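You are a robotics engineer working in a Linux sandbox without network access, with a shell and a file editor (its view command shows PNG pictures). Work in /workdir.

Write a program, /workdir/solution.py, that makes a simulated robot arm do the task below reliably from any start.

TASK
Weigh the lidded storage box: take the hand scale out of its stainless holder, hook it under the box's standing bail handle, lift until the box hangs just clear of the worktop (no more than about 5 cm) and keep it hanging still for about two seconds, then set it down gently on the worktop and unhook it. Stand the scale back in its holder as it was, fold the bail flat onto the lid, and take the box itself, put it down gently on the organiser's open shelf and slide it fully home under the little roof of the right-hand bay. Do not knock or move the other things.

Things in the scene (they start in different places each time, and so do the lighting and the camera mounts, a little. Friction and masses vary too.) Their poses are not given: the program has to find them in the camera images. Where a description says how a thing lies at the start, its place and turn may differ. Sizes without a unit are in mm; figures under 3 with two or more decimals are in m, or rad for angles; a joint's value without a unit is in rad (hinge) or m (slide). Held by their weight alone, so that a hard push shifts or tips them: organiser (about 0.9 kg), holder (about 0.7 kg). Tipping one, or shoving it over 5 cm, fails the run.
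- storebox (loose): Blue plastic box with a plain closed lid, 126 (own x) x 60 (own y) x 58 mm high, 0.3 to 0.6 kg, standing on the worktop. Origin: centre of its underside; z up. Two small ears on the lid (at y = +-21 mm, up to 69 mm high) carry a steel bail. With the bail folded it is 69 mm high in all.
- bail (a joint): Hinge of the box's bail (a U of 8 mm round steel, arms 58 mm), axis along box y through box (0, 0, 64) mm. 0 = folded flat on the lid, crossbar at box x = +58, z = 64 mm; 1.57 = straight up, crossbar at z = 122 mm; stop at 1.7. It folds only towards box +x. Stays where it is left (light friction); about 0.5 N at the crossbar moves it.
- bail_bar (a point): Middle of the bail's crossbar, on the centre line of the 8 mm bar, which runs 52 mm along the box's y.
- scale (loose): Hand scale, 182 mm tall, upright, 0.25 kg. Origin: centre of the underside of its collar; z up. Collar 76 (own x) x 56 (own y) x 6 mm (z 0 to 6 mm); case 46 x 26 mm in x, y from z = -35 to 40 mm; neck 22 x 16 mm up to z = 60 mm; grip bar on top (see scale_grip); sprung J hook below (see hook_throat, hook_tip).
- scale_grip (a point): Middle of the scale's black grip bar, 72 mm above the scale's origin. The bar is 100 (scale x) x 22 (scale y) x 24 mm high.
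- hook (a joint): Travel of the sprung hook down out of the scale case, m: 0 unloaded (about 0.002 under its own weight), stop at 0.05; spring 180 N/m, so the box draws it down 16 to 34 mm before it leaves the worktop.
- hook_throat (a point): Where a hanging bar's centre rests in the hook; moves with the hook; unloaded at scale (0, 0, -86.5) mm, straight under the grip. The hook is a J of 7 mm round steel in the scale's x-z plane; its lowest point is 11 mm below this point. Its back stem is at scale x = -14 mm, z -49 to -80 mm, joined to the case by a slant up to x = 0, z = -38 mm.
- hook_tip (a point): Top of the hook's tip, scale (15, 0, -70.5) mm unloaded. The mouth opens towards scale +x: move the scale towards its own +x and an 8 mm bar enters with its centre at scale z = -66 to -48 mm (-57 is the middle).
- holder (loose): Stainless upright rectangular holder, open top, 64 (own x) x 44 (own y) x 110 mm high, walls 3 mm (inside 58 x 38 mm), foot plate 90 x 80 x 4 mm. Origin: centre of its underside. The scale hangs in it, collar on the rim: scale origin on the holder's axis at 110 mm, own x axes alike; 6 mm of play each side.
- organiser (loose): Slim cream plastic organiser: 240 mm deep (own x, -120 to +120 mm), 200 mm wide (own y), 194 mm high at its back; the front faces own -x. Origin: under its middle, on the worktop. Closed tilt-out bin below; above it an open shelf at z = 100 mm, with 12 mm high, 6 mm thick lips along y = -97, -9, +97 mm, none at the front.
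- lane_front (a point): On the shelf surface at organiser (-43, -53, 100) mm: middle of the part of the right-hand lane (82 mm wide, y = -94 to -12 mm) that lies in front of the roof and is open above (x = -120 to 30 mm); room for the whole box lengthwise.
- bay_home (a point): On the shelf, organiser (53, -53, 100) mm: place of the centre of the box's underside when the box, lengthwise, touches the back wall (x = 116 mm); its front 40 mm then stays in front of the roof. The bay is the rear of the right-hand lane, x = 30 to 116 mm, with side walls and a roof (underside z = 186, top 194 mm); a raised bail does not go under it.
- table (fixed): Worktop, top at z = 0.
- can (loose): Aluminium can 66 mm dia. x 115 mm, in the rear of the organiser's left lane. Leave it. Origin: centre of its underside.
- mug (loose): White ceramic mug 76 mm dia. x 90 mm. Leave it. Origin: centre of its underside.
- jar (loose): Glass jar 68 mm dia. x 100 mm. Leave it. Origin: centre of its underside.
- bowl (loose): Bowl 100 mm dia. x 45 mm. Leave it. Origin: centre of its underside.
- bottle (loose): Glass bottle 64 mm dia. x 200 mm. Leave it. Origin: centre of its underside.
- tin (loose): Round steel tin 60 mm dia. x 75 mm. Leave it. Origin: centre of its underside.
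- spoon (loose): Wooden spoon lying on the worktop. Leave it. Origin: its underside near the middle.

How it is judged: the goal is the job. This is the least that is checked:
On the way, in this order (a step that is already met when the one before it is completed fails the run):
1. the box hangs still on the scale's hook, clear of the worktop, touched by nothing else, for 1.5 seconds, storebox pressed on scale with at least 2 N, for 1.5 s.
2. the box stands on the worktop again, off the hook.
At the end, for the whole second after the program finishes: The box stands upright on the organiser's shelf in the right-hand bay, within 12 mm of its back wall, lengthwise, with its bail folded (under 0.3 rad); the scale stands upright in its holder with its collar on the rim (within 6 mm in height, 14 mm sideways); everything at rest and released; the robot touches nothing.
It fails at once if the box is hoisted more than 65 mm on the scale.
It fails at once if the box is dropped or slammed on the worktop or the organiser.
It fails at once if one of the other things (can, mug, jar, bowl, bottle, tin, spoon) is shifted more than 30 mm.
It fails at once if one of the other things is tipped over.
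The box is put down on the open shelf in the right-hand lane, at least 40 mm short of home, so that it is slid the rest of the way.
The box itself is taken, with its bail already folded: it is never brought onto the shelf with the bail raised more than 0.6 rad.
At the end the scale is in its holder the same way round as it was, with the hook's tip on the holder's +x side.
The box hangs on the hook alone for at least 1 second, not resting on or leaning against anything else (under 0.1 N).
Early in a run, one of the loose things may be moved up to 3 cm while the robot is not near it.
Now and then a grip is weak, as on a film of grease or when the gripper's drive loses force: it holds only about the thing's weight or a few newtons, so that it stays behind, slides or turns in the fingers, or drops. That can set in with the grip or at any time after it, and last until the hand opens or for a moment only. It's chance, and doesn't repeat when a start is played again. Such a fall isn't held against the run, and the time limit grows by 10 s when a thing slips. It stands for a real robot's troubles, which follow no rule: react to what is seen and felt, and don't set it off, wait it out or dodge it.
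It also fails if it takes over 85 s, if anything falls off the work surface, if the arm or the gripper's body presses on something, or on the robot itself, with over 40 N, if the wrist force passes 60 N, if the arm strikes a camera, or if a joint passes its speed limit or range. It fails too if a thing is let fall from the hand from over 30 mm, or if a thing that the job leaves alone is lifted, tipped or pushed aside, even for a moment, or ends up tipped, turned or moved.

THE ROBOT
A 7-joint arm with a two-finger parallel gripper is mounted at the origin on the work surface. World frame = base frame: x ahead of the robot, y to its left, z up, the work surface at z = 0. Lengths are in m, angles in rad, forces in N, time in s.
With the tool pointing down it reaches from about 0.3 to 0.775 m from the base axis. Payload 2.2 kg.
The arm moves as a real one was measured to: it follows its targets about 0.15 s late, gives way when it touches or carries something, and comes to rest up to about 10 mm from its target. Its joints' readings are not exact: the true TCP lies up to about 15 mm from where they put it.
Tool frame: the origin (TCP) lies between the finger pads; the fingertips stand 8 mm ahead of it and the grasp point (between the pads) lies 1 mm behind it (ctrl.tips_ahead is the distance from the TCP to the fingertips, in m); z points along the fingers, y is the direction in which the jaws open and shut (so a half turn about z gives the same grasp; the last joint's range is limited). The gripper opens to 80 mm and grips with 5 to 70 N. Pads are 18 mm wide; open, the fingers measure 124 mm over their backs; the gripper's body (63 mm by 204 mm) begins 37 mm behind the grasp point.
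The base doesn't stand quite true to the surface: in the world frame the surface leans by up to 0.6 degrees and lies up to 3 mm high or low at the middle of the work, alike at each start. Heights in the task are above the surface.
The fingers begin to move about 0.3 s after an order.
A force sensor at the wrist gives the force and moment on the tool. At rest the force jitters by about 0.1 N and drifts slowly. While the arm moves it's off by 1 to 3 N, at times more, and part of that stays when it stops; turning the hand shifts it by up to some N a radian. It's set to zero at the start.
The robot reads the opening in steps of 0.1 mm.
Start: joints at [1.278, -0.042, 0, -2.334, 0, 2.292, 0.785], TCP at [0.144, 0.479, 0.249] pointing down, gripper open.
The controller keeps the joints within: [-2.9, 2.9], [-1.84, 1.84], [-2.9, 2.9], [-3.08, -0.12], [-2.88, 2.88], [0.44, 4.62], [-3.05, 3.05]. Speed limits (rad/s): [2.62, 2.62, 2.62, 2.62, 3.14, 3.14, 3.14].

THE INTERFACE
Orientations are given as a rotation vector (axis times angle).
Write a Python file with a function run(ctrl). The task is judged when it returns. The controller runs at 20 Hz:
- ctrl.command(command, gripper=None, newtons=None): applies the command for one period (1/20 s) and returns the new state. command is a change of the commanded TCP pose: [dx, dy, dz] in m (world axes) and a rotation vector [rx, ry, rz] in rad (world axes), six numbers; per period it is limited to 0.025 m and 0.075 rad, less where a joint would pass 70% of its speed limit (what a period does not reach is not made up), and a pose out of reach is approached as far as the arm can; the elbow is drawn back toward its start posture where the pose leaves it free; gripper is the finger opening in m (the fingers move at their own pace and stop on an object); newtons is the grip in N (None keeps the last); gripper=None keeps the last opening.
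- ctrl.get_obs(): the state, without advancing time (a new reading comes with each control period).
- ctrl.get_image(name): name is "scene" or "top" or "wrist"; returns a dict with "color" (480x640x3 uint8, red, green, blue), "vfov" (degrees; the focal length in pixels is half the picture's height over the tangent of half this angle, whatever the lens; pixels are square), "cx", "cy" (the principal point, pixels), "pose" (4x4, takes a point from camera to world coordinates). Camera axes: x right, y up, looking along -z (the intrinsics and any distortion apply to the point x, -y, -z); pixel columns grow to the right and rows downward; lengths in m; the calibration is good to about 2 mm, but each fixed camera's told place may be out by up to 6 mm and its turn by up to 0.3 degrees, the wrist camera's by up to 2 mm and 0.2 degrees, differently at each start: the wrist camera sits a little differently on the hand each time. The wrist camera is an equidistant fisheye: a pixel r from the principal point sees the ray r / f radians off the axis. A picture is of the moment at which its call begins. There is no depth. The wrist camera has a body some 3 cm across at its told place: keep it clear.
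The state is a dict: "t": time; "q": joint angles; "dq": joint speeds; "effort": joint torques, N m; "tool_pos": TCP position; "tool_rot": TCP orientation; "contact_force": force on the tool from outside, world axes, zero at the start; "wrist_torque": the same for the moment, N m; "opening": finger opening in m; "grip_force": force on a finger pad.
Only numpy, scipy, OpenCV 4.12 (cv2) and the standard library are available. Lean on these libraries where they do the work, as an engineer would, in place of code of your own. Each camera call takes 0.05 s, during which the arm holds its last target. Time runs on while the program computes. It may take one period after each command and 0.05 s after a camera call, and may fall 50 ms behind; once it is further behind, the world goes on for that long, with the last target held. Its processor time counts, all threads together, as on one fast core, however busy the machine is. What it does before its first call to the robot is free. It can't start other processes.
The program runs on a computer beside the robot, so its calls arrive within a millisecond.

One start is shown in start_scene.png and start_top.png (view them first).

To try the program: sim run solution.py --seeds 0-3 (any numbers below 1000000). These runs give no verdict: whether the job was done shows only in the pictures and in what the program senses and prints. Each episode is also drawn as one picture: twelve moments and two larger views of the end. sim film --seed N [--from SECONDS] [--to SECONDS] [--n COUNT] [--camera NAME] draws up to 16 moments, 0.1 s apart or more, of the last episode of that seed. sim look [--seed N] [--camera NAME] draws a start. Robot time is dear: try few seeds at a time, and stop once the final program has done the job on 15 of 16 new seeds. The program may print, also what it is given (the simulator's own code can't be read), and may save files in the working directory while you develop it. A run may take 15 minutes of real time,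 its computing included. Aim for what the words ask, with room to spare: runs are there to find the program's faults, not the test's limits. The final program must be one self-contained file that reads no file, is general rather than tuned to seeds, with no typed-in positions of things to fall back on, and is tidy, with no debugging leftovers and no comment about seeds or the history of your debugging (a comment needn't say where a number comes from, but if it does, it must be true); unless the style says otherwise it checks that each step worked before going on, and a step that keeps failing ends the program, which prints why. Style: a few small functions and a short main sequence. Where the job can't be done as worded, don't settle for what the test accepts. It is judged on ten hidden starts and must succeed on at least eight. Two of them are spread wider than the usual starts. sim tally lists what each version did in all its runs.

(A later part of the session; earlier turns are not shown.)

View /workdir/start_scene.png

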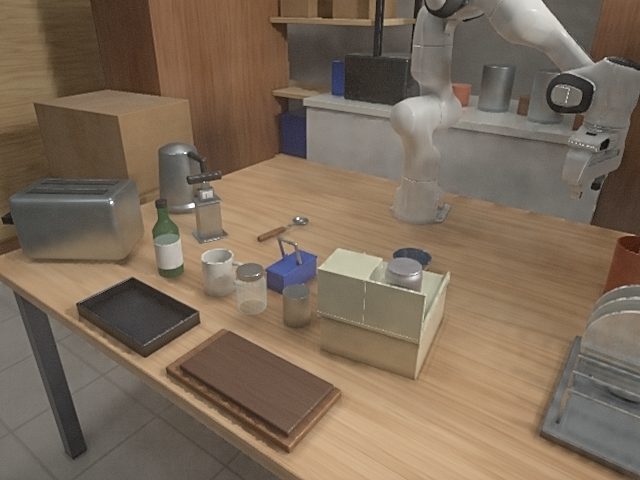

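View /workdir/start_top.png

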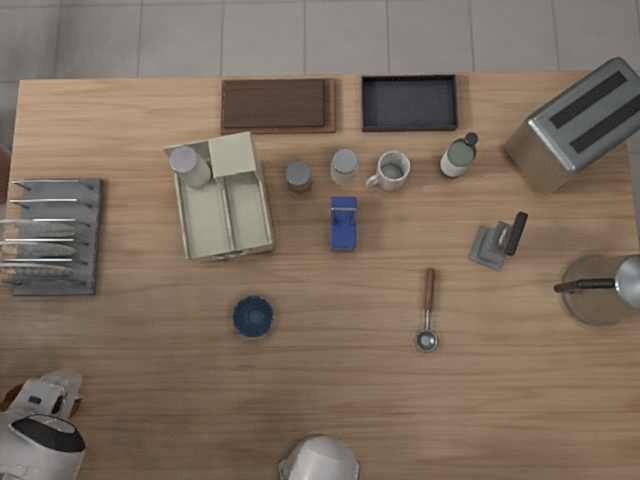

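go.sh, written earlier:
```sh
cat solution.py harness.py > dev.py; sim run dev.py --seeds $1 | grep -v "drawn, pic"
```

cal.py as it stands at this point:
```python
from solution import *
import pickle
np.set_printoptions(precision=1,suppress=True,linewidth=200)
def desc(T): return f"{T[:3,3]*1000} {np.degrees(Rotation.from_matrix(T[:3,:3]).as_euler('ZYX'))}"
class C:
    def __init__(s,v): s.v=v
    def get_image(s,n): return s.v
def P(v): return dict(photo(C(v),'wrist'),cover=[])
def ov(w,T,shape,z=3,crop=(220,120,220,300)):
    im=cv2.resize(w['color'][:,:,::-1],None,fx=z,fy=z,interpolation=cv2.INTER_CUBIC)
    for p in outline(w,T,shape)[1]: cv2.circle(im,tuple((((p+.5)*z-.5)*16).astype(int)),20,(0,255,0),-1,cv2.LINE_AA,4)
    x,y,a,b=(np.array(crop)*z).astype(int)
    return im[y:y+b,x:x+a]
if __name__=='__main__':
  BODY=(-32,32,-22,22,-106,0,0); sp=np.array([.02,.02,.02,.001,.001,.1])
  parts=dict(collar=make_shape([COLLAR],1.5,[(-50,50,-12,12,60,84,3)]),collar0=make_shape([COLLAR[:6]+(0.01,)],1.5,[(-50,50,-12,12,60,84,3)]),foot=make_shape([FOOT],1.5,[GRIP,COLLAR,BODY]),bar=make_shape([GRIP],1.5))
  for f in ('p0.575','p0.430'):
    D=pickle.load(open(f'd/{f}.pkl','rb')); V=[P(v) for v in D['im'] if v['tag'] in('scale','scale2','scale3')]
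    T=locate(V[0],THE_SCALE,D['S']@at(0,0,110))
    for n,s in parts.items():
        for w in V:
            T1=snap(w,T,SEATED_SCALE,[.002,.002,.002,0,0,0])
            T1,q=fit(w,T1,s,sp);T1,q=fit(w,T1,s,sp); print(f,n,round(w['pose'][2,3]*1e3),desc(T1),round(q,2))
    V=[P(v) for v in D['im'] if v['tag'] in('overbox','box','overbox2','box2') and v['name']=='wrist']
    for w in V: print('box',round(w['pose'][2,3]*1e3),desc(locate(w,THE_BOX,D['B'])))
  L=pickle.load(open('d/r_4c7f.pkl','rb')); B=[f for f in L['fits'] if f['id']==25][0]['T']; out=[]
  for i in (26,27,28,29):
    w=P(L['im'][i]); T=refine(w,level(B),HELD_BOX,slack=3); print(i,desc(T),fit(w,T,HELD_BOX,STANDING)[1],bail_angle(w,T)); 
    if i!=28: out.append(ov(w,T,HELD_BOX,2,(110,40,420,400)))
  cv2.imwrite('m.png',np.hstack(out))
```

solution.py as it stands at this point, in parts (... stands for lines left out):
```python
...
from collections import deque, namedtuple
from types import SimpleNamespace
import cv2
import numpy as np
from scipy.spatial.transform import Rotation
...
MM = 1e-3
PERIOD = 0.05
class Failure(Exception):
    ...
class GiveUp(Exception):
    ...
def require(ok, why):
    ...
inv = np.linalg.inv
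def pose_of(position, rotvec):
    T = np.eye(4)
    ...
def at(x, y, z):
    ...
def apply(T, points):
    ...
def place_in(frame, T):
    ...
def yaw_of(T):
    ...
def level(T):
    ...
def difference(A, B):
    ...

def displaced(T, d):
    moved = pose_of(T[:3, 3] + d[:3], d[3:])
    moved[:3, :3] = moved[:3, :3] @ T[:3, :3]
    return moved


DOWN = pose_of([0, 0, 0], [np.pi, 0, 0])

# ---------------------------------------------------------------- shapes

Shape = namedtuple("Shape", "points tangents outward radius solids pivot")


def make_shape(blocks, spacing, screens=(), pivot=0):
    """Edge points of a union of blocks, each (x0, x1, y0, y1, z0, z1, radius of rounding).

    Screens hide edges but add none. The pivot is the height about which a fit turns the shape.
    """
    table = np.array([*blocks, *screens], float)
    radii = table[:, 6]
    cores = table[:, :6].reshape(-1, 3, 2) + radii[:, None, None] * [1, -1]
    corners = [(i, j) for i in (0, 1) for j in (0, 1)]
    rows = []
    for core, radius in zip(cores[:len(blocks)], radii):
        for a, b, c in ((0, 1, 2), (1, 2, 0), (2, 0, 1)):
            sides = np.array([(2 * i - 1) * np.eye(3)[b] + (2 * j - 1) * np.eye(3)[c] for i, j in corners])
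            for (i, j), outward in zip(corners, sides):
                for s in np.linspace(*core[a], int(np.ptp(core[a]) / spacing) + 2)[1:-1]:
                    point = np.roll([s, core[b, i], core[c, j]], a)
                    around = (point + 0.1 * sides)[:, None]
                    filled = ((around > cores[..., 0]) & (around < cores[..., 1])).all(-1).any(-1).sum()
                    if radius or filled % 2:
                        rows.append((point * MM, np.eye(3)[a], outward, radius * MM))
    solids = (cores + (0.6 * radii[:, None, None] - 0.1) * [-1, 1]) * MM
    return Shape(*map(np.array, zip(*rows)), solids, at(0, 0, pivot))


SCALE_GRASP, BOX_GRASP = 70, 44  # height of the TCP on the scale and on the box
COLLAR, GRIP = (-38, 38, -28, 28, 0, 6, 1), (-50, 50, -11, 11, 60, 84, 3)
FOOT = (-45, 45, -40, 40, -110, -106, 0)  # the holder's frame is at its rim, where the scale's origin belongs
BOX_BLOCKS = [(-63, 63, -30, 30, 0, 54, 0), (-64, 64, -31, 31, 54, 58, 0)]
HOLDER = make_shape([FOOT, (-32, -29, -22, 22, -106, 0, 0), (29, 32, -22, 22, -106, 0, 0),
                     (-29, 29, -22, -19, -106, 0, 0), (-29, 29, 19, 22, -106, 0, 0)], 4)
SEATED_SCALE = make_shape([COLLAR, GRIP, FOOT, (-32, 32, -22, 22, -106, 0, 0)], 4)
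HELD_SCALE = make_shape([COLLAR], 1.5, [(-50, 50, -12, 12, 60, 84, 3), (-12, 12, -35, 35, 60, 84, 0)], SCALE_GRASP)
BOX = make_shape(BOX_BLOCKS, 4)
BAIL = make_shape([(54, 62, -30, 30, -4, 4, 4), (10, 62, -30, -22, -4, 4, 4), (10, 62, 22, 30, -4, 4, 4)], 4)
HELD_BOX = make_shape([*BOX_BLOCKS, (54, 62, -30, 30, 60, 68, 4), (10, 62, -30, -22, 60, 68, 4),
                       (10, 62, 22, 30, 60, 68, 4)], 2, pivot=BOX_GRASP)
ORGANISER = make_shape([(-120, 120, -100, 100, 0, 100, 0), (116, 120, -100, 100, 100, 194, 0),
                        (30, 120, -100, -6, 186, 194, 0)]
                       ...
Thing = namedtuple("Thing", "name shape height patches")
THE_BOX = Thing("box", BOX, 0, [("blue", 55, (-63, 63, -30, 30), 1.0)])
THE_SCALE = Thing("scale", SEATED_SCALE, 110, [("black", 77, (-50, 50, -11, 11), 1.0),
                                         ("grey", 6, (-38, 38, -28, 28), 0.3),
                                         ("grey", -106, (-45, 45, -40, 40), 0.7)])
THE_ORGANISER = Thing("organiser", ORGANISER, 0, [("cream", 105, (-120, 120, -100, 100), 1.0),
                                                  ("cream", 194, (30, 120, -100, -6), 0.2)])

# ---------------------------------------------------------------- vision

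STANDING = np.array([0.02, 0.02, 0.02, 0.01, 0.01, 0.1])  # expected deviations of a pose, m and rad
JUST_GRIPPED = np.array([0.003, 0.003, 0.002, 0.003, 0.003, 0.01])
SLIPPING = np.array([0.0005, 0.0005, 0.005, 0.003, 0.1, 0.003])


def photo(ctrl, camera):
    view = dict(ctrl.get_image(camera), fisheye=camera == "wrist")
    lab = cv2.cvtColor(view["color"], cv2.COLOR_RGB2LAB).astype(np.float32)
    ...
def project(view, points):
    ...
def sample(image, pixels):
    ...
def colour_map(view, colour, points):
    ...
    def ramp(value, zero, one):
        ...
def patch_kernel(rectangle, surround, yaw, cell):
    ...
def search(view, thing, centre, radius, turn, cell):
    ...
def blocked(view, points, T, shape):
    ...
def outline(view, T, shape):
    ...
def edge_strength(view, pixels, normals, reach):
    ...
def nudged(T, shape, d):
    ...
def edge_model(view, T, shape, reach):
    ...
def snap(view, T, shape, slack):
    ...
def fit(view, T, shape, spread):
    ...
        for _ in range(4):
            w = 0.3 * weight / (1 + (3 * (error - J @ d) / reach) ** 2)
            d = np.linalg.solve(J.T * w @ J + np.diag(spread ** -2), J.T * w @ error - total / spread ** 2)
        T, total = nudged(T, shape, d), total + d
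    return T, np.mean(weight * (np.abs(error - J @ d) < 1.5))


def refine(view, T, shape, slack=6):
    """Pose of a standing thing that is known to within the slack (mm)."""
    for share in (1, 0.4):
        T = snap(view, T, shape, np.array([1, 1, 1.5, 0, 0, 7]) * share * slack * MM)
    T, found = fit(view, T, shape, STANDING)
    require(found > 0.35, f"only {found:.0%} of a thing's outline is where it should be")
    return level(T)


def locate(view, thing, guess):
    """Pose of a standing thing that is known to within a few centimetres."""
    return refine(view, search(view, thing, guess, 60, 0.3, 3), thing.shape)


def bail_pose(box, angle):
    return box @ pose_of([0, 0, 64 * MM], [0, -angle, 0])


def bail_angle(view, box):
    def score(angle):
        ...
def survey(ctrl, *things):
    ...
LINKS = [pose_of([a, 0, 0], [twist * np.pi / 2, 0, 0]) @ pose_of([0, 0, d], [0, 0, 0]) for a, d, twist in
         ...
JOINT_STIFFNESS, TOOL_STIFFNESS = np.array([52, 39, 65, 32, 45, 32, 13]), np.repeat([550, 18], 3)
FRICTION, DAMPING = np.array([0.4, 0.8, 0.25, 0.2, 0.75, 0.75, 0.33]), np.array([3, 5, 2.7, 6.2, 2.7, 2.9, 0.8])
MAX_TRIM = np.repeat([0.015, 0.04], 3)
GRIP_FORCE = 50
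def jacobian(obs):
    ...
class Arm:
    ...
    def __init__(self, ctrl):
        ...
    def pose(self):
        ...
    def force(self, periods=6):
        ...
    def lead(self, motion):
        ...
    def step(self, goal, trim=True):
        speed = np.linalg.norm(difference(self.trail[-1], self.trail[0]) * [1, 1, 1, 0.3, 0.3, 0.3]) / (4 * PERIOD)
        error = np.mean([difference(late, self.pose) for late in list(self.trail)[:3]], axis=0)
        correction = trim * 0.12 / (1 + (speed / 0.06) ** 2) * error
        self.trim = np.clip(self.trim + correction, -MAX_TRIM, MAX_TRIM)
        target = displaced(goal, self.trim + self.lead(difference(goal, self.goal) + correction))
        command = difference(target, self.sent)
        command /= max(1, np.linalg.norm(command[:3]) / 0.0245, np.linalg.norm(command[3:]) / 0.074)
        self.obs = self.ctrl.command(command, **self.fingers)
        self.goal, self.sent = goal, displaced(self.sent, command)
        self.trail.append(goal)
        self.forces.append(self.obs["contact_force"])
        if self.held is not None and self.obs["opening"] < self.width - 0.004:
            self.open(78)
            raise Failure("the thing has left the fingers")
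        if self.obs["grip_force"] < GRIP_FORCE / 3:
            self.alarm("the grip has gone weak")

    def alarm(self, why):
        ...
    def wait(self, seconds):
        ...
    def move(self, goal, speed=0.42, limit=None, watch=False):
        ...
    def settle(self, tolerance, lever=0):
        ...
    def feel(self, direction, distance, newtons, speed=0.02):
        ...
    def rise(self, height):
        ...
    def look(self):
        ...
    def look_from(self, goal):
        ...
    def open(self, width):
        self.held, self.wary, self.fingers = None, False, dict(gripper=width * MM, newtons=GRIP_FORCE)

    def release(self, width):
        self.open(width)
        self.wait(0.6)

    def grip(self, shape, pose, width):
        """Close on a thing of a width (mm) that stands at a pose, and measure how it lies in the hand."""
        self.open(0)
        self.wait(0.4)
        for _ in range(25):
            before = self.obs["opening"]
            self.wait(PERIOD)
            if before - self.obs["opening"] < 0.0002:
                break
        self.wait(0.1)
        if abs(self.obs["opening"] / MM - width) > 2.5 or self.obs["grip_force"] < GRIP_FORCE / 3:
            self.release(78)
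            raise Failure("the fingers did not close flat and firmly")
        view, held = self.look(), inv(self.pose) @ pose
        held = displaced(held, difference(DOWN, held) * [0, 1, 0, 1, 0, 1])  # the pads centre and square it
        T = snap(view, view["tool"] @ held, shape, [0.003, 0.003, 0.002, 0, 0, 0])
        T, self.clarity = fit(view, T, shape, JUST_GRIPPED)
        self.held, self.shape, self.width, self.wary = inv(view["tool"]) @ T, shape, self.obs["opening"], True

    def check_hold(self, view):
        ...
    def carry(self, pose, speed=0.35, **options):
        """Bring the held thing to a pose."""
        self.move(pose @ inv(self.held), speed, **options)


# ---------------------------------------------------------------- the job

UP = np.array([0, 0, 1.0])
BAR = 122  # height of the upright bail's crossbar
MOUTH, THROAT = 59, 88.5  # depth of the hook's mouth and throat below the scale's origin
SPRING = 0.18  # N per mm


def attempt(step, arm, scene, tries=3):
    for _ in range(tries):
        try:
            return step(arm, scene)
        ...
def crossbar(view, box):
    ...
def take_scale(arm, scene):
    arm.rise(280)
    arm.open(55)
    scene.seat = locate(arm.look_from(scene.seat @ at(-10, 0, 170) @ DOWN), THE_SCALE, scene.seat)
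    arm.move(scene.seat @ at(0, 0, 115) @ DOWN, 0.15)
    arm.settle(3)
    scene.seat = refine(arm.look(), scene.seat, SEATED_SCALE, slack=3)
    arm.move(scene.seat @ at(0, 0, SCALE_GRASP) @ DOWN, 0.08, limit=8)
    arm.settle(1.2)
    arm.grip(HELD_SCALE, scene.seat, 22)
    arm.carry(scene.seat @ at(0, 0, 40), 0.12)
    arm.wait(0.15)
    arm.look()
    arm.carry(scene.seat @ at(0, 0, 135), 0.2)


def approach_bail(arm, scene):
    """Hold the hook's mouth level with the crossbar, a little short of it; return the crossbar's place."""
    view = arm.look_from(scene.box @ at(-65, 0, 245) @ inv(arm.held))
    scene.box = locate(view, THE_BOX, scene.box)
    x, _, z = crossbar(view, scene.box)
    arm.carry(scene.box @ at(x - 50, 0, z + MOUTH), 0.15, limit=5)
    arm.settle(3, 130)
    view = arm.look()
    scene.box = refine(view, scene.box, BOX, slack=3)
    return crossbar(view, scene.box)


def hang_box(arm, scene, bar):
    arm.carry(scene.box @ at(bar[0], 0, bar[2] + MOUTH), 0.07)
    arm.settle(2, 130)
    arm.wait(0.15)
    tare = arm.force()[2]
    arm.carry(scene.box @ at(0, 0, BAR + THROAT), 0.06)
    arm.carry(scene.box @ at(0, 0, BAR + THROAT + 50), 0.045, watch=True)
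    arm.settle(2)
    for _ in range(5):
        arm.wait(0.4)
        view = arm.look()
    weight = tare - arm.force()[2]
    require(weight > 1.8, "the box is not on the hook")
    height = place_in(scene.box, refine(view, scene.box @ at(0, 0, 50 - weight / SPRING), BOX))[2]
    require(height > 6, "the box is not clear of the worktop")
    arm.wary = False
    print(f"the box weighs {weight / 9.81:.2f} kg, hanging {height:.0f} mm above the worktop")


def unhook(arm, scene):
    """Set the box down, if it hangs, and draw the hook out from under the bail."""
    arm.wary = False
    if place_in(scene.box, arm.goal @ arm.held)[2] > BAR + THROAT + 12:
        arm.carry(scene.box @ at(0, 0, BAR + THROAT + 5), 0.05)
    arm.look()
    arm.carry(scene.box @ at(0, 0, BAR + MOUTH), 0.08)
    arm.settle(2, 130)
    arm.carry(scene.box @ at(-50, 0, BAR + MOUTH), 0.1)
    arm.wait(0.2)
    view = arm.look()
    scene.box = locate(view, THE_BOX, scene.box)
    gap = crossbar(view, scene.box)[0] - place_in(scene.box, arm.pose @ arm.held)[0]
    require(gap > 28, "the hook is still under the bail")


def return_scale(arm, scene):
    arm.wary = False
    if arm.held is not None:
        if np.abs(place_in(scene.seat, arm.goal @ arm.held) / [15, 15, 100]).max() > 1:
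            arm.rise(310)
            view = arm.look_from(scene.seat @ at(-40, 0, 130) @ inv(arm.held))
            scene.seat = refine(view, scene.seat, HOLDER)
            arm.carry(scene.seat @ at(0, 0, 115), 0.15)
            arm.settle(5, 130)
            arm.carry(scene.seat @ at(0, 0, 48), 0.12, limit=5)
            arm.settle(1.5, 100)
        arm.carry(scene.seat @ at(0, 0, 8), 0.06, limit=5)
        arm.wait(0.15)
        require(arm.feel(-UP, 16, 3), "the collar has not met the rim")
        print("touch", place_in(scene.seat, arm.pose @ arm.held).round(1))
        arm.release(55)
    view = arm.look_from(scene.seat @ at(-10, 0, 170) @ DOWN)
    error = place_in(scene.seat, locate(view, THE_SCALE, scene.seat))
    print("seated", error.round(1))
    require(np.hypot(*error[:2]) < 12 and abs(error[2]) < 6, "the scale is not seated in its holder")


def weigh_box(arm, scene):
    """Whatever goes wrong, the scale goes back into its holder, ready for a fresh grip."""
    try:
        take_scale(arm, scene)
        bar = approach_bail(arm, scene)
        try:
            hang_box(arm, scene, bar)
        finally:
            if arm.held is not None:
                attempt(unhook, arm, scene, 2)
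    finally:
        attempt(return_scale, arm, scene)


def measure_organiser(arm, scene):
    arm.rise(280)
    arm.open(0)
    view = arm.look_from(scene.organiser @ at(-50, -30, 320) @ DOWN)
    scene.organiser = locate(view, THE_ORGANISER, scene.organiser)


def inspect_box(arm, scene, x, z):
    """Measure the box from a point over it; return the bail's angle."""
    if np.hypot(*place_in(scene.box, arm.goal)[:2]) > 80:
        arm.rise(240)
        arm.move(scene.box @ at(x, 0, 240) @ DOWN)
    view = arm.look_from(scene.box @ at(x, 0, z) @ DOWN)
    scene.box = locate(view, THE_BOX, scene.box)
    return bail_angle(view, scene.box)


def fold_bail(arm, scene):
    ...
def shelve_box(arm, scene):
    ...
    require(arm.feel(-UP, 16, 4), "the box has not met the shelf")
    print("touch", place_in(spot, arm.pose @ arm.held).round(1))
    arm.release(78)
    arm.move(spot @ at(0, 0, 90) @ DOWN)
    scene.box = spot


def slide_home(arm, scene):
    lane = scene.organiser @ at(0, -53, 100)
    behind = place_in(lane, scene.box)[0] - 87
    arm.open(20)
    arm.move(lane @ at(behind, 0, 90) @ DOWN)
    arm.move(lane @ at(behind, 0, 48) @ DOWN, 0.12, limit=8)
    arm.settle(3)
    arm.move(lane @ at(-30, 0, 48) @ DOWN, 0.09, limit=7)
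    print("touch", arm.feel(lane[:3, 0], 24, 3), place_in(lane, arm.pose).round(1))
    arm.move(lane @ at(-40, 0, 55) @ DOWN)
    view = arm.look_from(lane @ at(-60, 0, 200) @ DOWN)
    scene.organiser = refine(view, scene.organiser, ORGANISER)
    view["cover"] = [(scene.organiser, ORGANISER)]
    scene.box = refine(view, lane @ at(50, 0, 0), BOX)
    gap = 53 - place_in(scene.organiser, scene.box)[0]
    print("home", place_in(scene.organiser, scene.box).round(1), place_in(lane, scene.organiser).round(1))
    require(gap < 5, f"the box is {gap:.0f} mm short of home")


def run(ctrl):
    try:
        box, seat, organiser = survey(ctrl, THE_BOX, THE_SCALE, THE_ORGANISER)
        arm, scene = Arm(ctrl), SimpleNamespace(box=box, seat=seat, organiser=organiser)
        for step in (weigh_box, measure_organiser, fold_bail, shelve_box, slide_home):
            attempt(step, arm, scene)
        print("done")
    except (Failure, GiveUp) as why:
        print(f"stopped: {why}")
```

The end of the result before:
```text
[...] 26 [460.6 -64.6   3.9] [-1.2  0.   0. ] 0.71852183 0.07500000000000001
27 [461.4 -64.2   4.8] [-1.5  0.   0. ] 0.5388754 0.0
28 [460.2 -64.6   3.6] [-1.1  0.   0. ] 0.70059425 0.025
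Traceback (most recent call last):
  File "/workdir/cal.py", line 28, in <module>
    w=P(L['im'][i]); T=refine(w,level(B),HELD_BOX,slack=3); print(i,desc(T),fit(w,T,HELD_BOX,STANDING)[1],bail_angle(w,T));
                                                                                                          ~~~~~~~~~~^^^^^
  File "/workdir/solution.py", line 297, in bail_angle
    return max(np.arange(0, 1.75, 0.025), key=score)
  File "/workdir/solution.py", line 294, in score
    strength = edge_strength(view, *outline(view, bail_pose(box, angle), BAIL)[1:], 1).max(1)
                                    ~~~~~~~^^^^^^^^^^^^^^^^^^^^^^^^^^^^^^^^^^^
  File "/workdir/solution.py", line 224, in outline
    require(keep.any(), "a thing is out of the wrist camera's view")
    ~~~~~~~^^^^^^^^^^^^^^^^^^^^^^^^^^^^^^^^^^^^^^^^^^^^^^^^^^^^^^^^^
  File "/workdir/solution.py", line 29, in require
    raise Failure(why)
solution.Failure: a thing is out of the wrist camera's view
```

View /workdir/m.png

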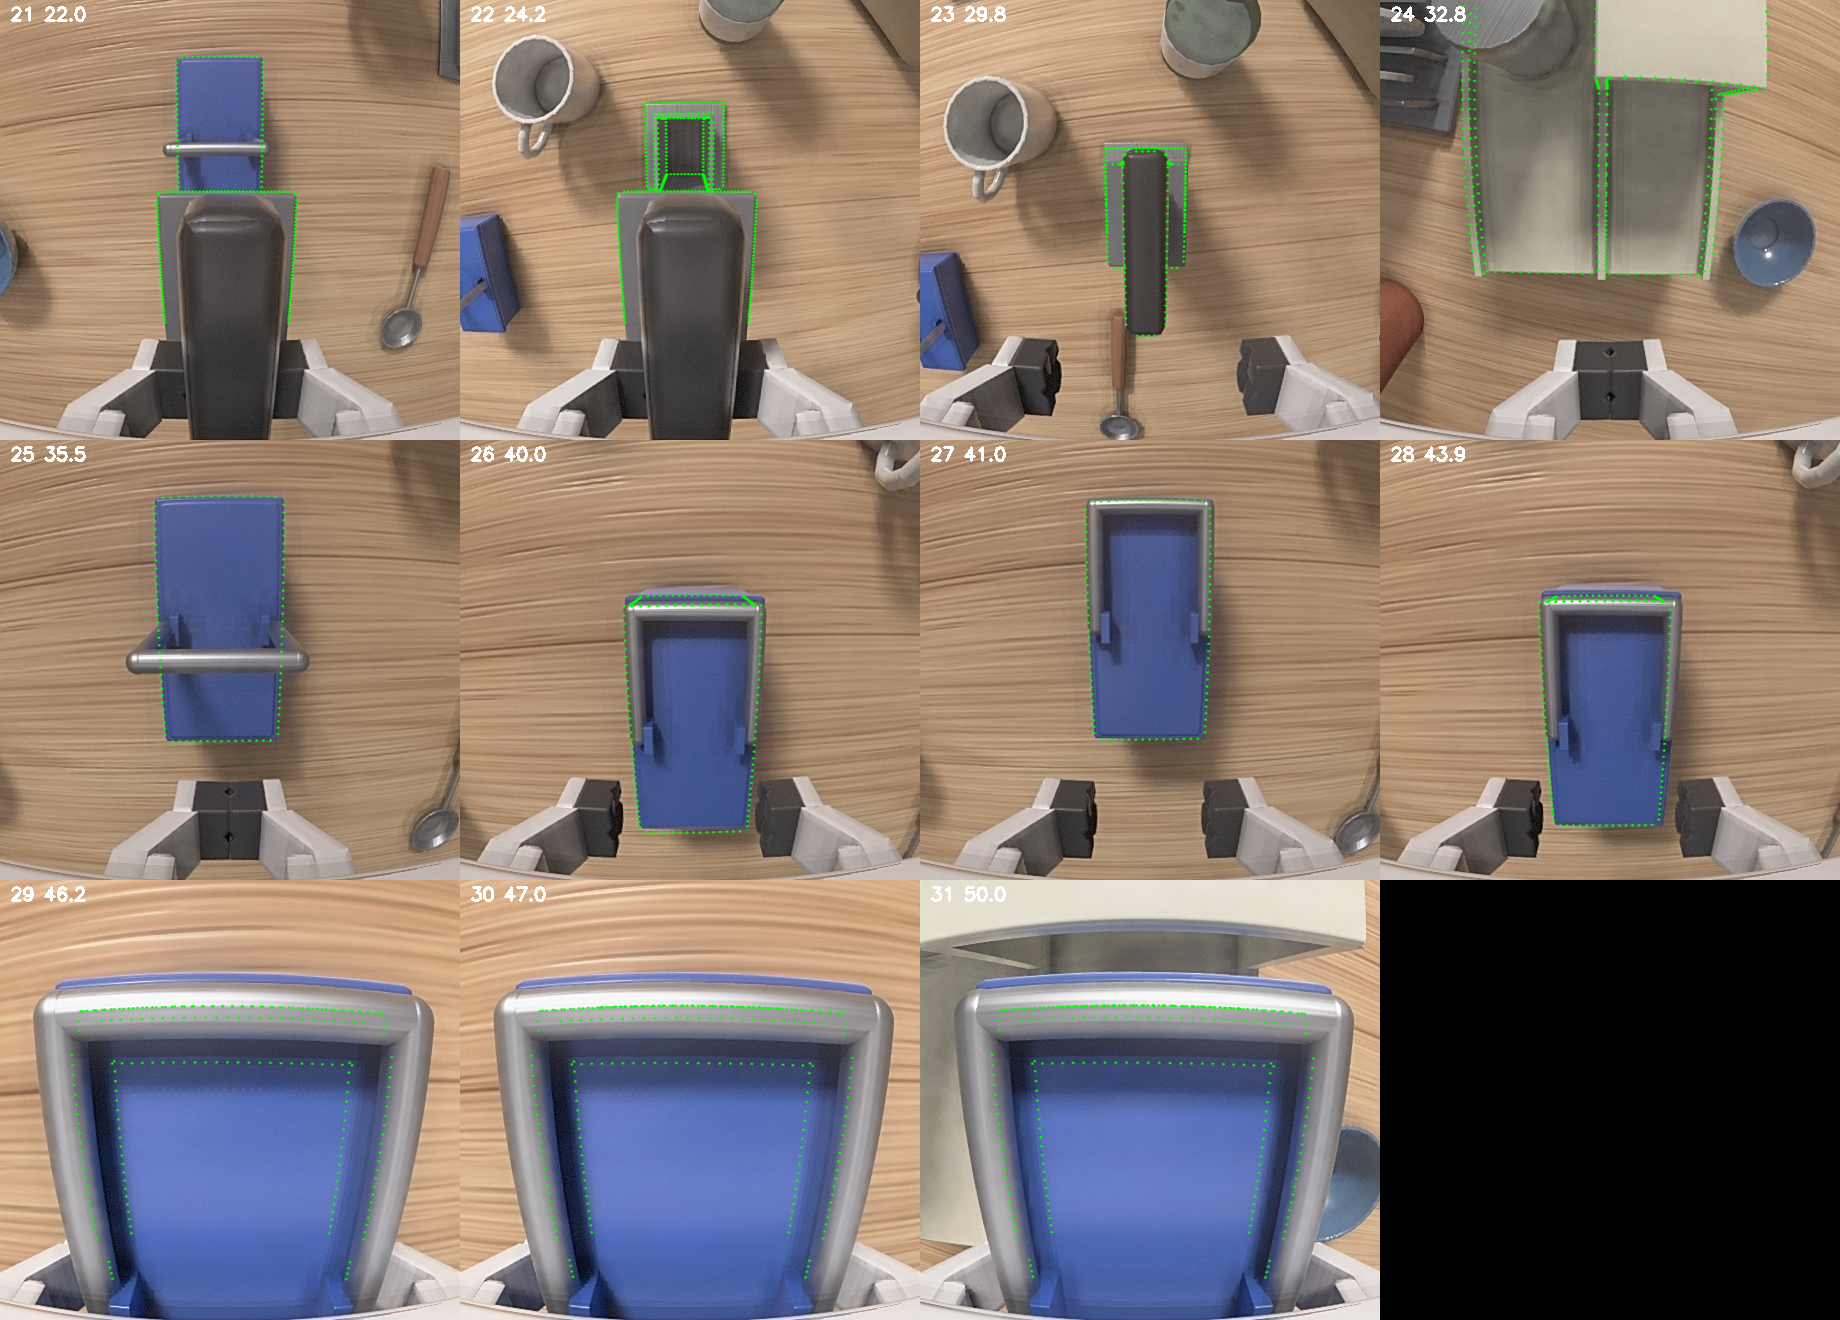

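```bash
cd /workdir; sed -i 's/,bail_angle(w,T)); /); /' cal.py; python3 cal.py | tail -4
```

View /workdir/m.png

```text
26 [460.6 -64.6   3.9] [-1.2  0.   0. ] 0.71852183
27 [461.4 -64.2   4.8] [-1.5  0.   0. ] 0.5388754
28 [460.2 -64.6   3.6] [-1.1  0.   0. ] 0.70059425
29 [461.4 -67.8  -0.8] [-1.6  0.   0. ] 0.5372144
```

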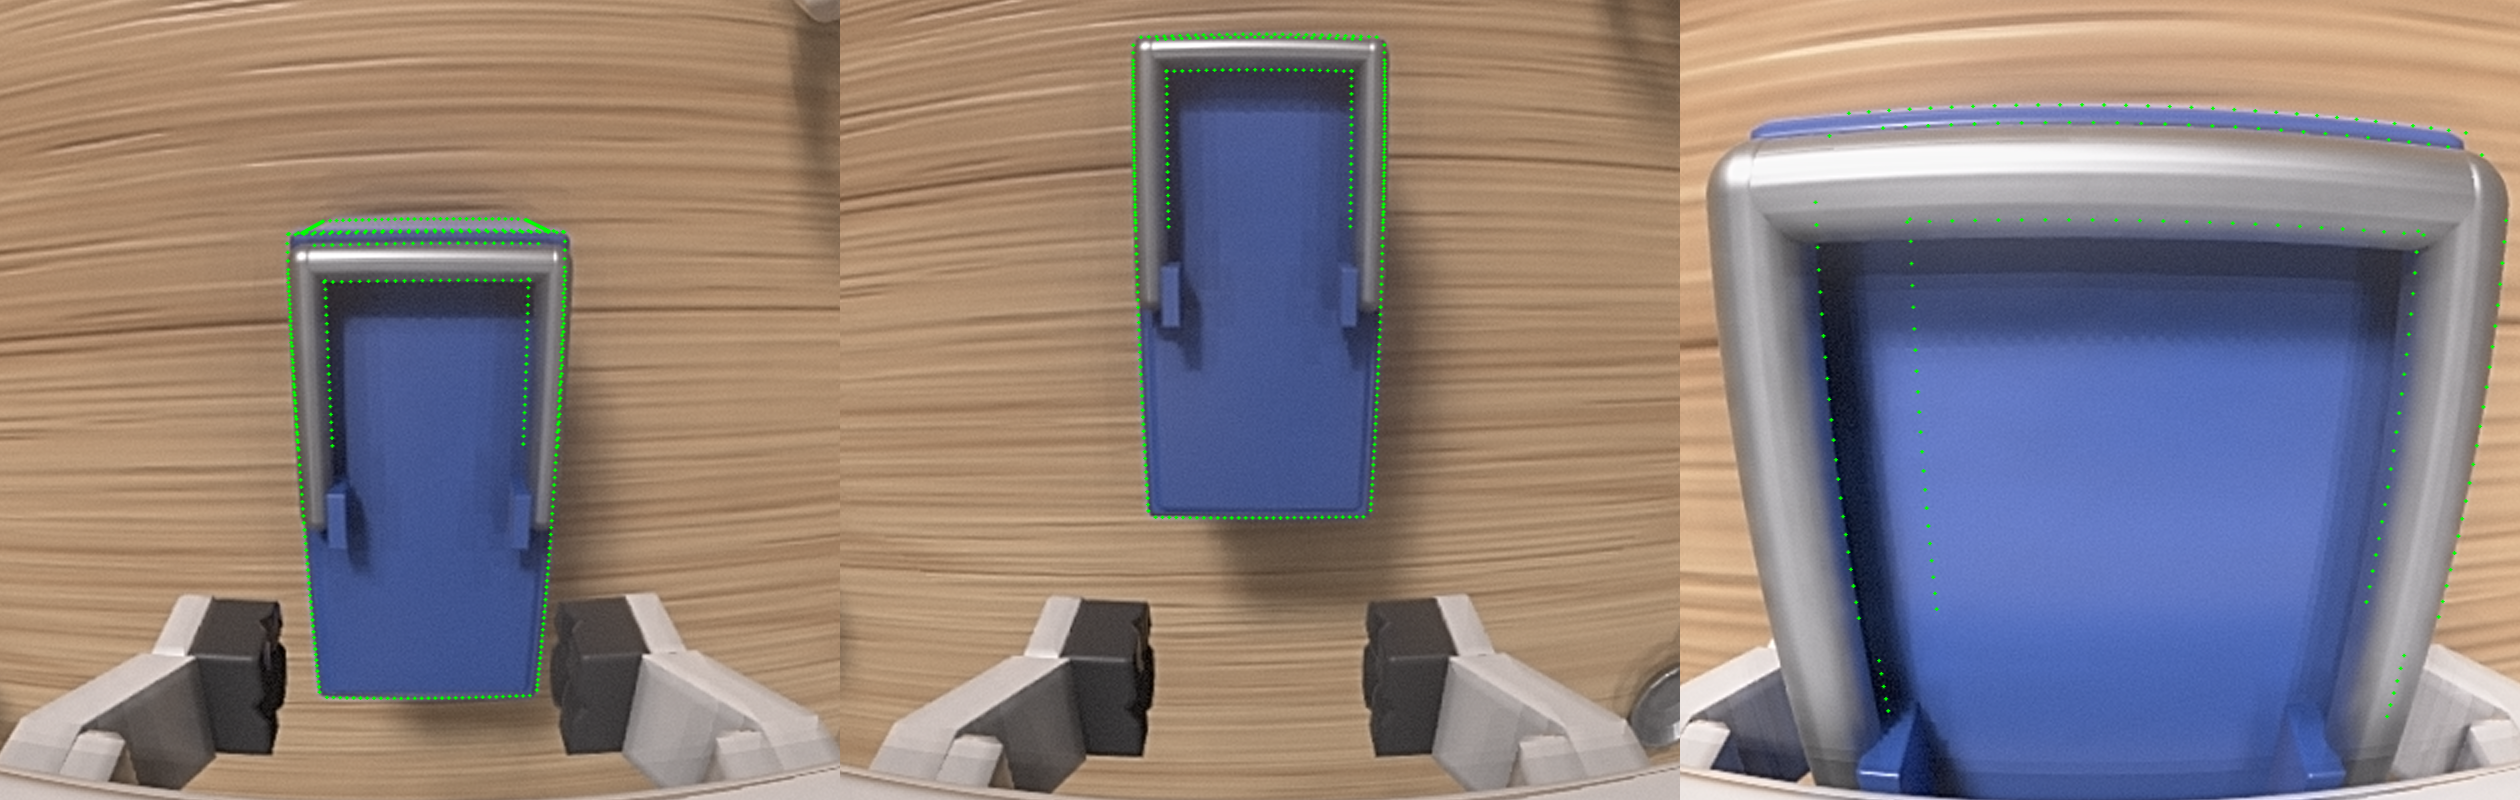

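```bash
cd /workdir; python3 - <<'E'
s=open('solution.py').read()
def rep(a,b,n=1):
    global s
    assert s.count(a)>=1,a
    s=s.replace(a,b)
rep("SCALE_GRASP, BOX_GRASP = 70, 44","SCALE_GRASP, BOX_GRASP = 71, 44")
rep("(-50, 50, -11, 11, 60, 84, 3)\n","(-50, 50, -12, 12, 60, 84, 2)  # the glossy grip shows no true edges\n")
rep("make_shape([COLLAR, GRIP, FOOT, (-32, 32, -22, 22, -106, 0, 0)], 4)","make_shape([COLLAR, FOOT], 2, [GRIP, (-32, 32, -22, 22, -106, 0, 0)])")
rep("[(-50, 50, -12, 12, 60, 84, 3), (-12","[GRIP, (-12")
rep("HELD_BOX","FOLDED_BOX")
rep("COLLAR, GRIP = (-38, 38, -28, 28, 0, 6, 1)","COLLAR, GRIP = (-38, 38, -28, 28, 0, 6, 0.5)")
a=s.index('def refine('); b=s.index('def bail_pose')
s=s[:a]+'''def refine(view, T, shape, slack=4, rise=2):
    """Pose of a standing thing that is known to within the slack sideways and the rise in height (mm)."""
    for share in (1, 0.4):
        T = snap(view, T, shape, np.array([slack, slack, rise, 0, 0, 7 * slack]) * share * MM)
    T, found = fit(view, T, shape, np.array([0.01, 0.01, rise * MM / 2, 0.005, 0.005, 0.1]))
    require(found > 0.35, f"only {found:.0%} of a thing's outline is where it should be")
    return level(T)


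def locate(view, thing, guess, rise=2):
    """Pose of a standing thing that is known to within a few centimetres."""
    return refine(view, search(view, thing, guess, 60, 0.3, 3), thing.shape, 6, rise)


'''+s[b:]
rep("STANDING = np.array([0.02, 0.02, 0.02, 0.01, 0.01, 0.1])  # expected deviations of a pose, m and rad\n","# Expected deviations of a held thing's pose, in m and rad.\n")
rep('''            self.open(78)
            raise Failure("the thing has left the fingers")''','''            self.release(78)
            raise Failure("the thing has left the fingers")''')
rep('''        self.open(width)
        self.wait(0.6)
''','''        """Open, and wait until the fingers are nearly there."""
        self.open(width)
        for _ in range(30):
            if self.obs["opening"] > (width - 8) * MM:
                return
            self.wait(PERIOD)
''')
rep('''        self.move(pose @ inv(self.held), speed, **options)
''','''        self.move(pose @ inv(self.held), speed, **options)

    def height_over(self, pose):
        return place_in(pose, self.pose @ self.held)[2]

    def set_down(self, pose, width):
        """Lower the held thing onto its place below, by touch for the last millimetres, and let go."""
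        self.wary = False
        if self.height_over(pose) > 6:
            self.carry(pose @ at(0, 0, 6), 0.06, limit=6)
            self.wait(0.15)
        touched = self.feel(-UP, self.height_over(pose) + 4, 3)
        print("touch", touched, place_in(pose, self.pose @ self.held).round(1))
        self.release(width)
''')
rep('UP = np.array([0, 0, 1.0])\n','')
rep('DOWN = pose_of([0, 0, 0], [np.pi, 0, 0])\n','DOWN = pose_of([0, 0, 0], [np.pi, 0, 0])\nUP = np.array([0, 0, 1.0])\n')
rep("THE_SCALE, scene.seat)\n    arm.move","THE_SCALE, scene.seat, 12)\n    arm.move")
rep("SEATED_SCALE, slack=3)","SEATED_SCALE, 3, 4)")
rep('''    scene.box = locate(view, THE_BOX, scene.box)
    x, _, z''','''    scene.box = locate(view, THE_BOX, scene.box, 12)
    x, _, z''')
rep("BOX, slack=3)","BOX)")
rep("/ SPRING), BOX))[2]","/ SPRING), BOX, 6, 9))[2]")
rep("refine(view, scene.seat, HOLDER)","refine(view, scene.seat, HOLDER, 6, 1)")
a=s.index("        arm.carry(scene.seat @ at(0, 0, 8)"); b=s.index("def weigh_box")
s=s[:a]+'''        arm.set_down(scene.seat, 48)
    view = arm.look_from(scene.seat @ at(-10, 0, 170) @ DOWN)
    error = place_in(scene.seat, refine(view, search(view, THE_SCALE, scene.seat, 30, 0.2, 3), HELD_SCALE))
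    print("seated", error.round(1))
    require(np.hypot(*error[:2]) < 12 and abs(error[2]) < 6, "the scale is not seated in its holder")


'''+s[b:]
rep("THE_ORGANISER, scene.organiser)","THE_ORGANISER, scene.organiser, 12)")
a=s.index("def inspect_box"); b=s.index("def slide_home")
s=s[:a]+'''def inspect_box(arm, scene):
    """Measure the box from above and return the bail's angle."""
    if np.hypot(*place_in(scene.box, arm.goal)[:2]) > 80:
        arm.rise(240)
        arm.move(at(0, 0, 240 - scene.box[2, 3] / MM) @ scene.box @ at(-30, 0, 0) @ DOWN)
    view = arm.look_from(scene.box @ at(-30, 0, 160) @ DOWN)
    scene.box = locate(view, THE_BOX, scene.box)
    angle = bail_angle(view, scene.box)
    if angle < 0.3:
        scene.box = refine(view, scene.box, FOLDED_BOX)
    return angle


def fold_bail(arm, scene):
    """Tip the bail over with the fingertips' front edge, then follow its arc down with their underside."""
    angle = inspect_box(arm, scene)
    if angle < 0.16:
        return
    arm.shut()
    if angle > 1:
        arm.move(scene.box @ at(-30, 0, 124) @ DOWN, 0.15)
        arm.settle(2)
        arm.move(scene.box @ at(27, 0, 124) @ DOWN, 0.1)
    else:
        arm.move(scene.box @ at(58 * np.cos(angle), 0, 140) @ DOWN)
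    for stage in (0.6, 0.15):
        if stage < angle:
            arm.move(scene.box @ at(58 * np.cos(stage) - 2, 0, 77 + 58 * np.sin(stage)) @ DOWN, 0.09)
    arm.wait(0.15)
    print("fold", round(angle, 2), arm.feel(-UP, 13, 3), place_in(scene.box, arm.pose).round(1))
    arm.move(scene.box @ at(45, 0, 135) @ DOWN)
    arm.open(78)
    before = scene.box
    view = arm.look_from(scene.box @ at(5, 0, 135) @ DOWN)
    scene.box = refine(view, scene.box, FOLDED_BOX, 5, 1)
    print("bail", bail_angle(view, scene.box), place_in(before, scene.box).round(1))
    require(bail_angle(view, scene.box) < 0.16, "the bail is not flat")


def take_box(arm, scene):
    arm.release(78)
    arm.move(scene.box @ at(0, 0, BOX_GRASP) @ DOWN, 0.13, limit=8)
    arm.settle(2)
    arm.grip(FOLDED_BOX, scene.box, 60)
    try:
        arm.carry(scene.box @ at(0, 0, 20), 0.08)
        arm.wait(0.15)
        arm.look()
        arm.carry(at(0, 0, (scene.organiser[2, 3] - scene.box[2, 3]) / MM + 132) @ scene.box, 0.2)
    except Failure:
        if arm.held is not None:
            arm.set_down(scene.box, 78)
        raise


def put_on_shelf(arm, scene):
    arm.wary = False
    x, y, _ = place_in(scene.organiser, scene.box)
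    if x > -50:  # get in front of the roof before going sideways
        arm.carry(scene.organiser @ at(-55, y, 132))
    spot = scene.organiser @ at(-50, -53, 100)
    arm.carry(spot @ at(-2, 0, 32))
    arm.settle(3)
    arm.look()
    arm.set_down(spot, 78)
    scene.box = spot


def shelve_box(arm, scene):
    attempt(fold_bail, arm, scene)
    take_box(arm, scene)
    put_on_shelf(arm, scene)


'''+s[b:]
rep('''    arm.open(20)
    arm.move(lane @ at(behind''','''    arm.rise(lane[2, 3] / MM + 90)
    arm.open(20)
    arm.move(lane @ at(behind''')
rep("refine(view, lane @ at(50, 0, 0), BOX)","refine(view, lane @ at(50, 0, 0), BOX, 9)")
rep("measure_organiser, fold_bail, shelve_box","measure_organiser, shelve_box")
rep('''        self.open(0)
        self.wait(0.4)
        for _ in range(25):
            before = self.obs["opening"]
            self.wait(PERIOD)
            if before - self.obs["opening"] < 0.0002:
                break
        self.wait(0.1)
''','''        self.shut()
        self.wait(0.1)
''')
rep('''    def grip(self''','''    def shut(self):
        """Close, and wait until the fingers have stopped."""
        self.open(0)
        for n in range(35):
            before = self.obs["opening"]
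            if before < 0.002:
                return
            self.wait(PERIOD)
            if n > 8 and before - self.obs["opening"] < 0.0002:
                return

    def grip(self''')
open('solution.py','w').write(s)
E
sh go.sh 0-3
```

```text
seed 0: ran (54.31 s, 0.96 s of it while the program computed)
  peaks (forces smoothed over 0.04 s; joint_speed as a share of its limit): {'wrist_N': 11.25, 'joint_speed': 0.58}
  printed:
    [18.1] the box weighs 0.60 kg, hanging 17 mm above the worktop
    [26.8] touch True [0.3 0.1 2.8]
    [28.4] seated [-1.8 -1.4  1.6]
    [37.0] fold 1.48 True [52.9 -0.5 78.9]
    [38.3] bail 0.0 [-1.5  0.  -1.9]
    [46.5] touch False [ 1.1 -3.3 -4.7]
    [51.4] touch True [-23.1   0.   50. ]
    [52.9] home [ 51.7 -59.7  97.3] [  -1.1   53.5 -100.3]
    [52.9] done
    [52.9] log 6024
seed 1: ran (74.74 s, 1.19 s of it while the program computed)
  peaks (forces smoothed over 0.04 s; joint_speed as a share of its limit): {'wrist_N': 10.49, 'joint_speed': 0.47}
  printed:
    [22.9] touch True [0.  1.2 1.3]
    [24.5] seated [ 0.9 -0.9  1.6]
    [24.5] weigh_box: the thing has moved in the fingers
    [38.9] the box weighs 0.47 kg, hanging 24 mm above the worktop
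    [44.1] return_scale: only 35% of a thing's outline is where it should be
    [48.1] touch True [0.3 1.5 2.1]
    [49.6] seated [-1.6 -0.7  1.9]
    [58.4] fold 1.58 True [53.5 -0.5 79.2]
    [59.6] bail 0.05 [-0.6  0.1 -0.5]
    [66.9] touch True [-1.1 -1.7  0.8]
    [71.7] touch True [-23.3   0.7  49.4]
    [73.2] home [ 51.2 -56.3  97.5] [  -1.1   53.7 -100.3]
    [73.2] done
    [73.2] log 4c7f
seed 2: ran (82.52 s, 1.22 s of it while the program computed)
  peaks (forces smoothed over 0.04 s; joint_speed as a share of its limit): {'wrist_N': 9.88, 'joint_speed': 0.44}
  printed:
    [23.4] touch True [0.5 0.7 2.3]
    [24.9] seated [-1.5 -1.4 -1.9]
    [24.9] weigh_box: the thing has moved in the fingers
    [29.0] touch False [-0.2  0.2 -4.4]
    [30.6] seated [-1.1 -4.3 -2.5]
    [30.6] weigh_box: the grip has gone weak
    [45.8] the box weighs 0.43 kg, hanging 26 mm above the worktop
    [55.5] touch True [0.3 0.6 2.3]
    [57.0] seated [-1.1 -1.4 -1.8]
    [65.6] fold 1.58 True [53.1 -1.2 79.8]
    [66.9] bail 0.025 [-1.3  0.  -1.3]
    [74.8] touch True [-1.4 -1.6 -4.3]
    [79.6] touch True [-22.9   0.3  49.1]
    [81.1] home [ 51.8 -60.   99.8] [  -1.    54.8 -100.9]
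    [81.1] done
    [81.1] log 6745
seed 3: ran (54.68 s, 1.07 s of it while the program computed)
  peaks (forces smoothed over 0.04 s; joint_speed as a share of its limit): {'wrist_N': 10.96, 'joint_speed': 0.46}
  printed:
    [18.5] the box weighs 0.46 kg, hanging 24 mm above the worktop
    [27.5] touch True [0.8 0.3 2.5]
    [29.0] seated [-1.4 -1.1  1.4]
    [37.5] fold 1.58 True [53.2 -0.2 79.3]
    [38.8] bail 0.0 [-1.1 -0.3 -0.8]
    [46.9] touch True [-0.6 -1.1 -4.6]
    [51.7] touch True [-23.8   0.7  49.1]
    [53.2] home [ 51.9 -57.7  99.1] [  -0.7   54.4 -100.3]
    [53.2] done
    [53.2] log 37b7
4 run
```

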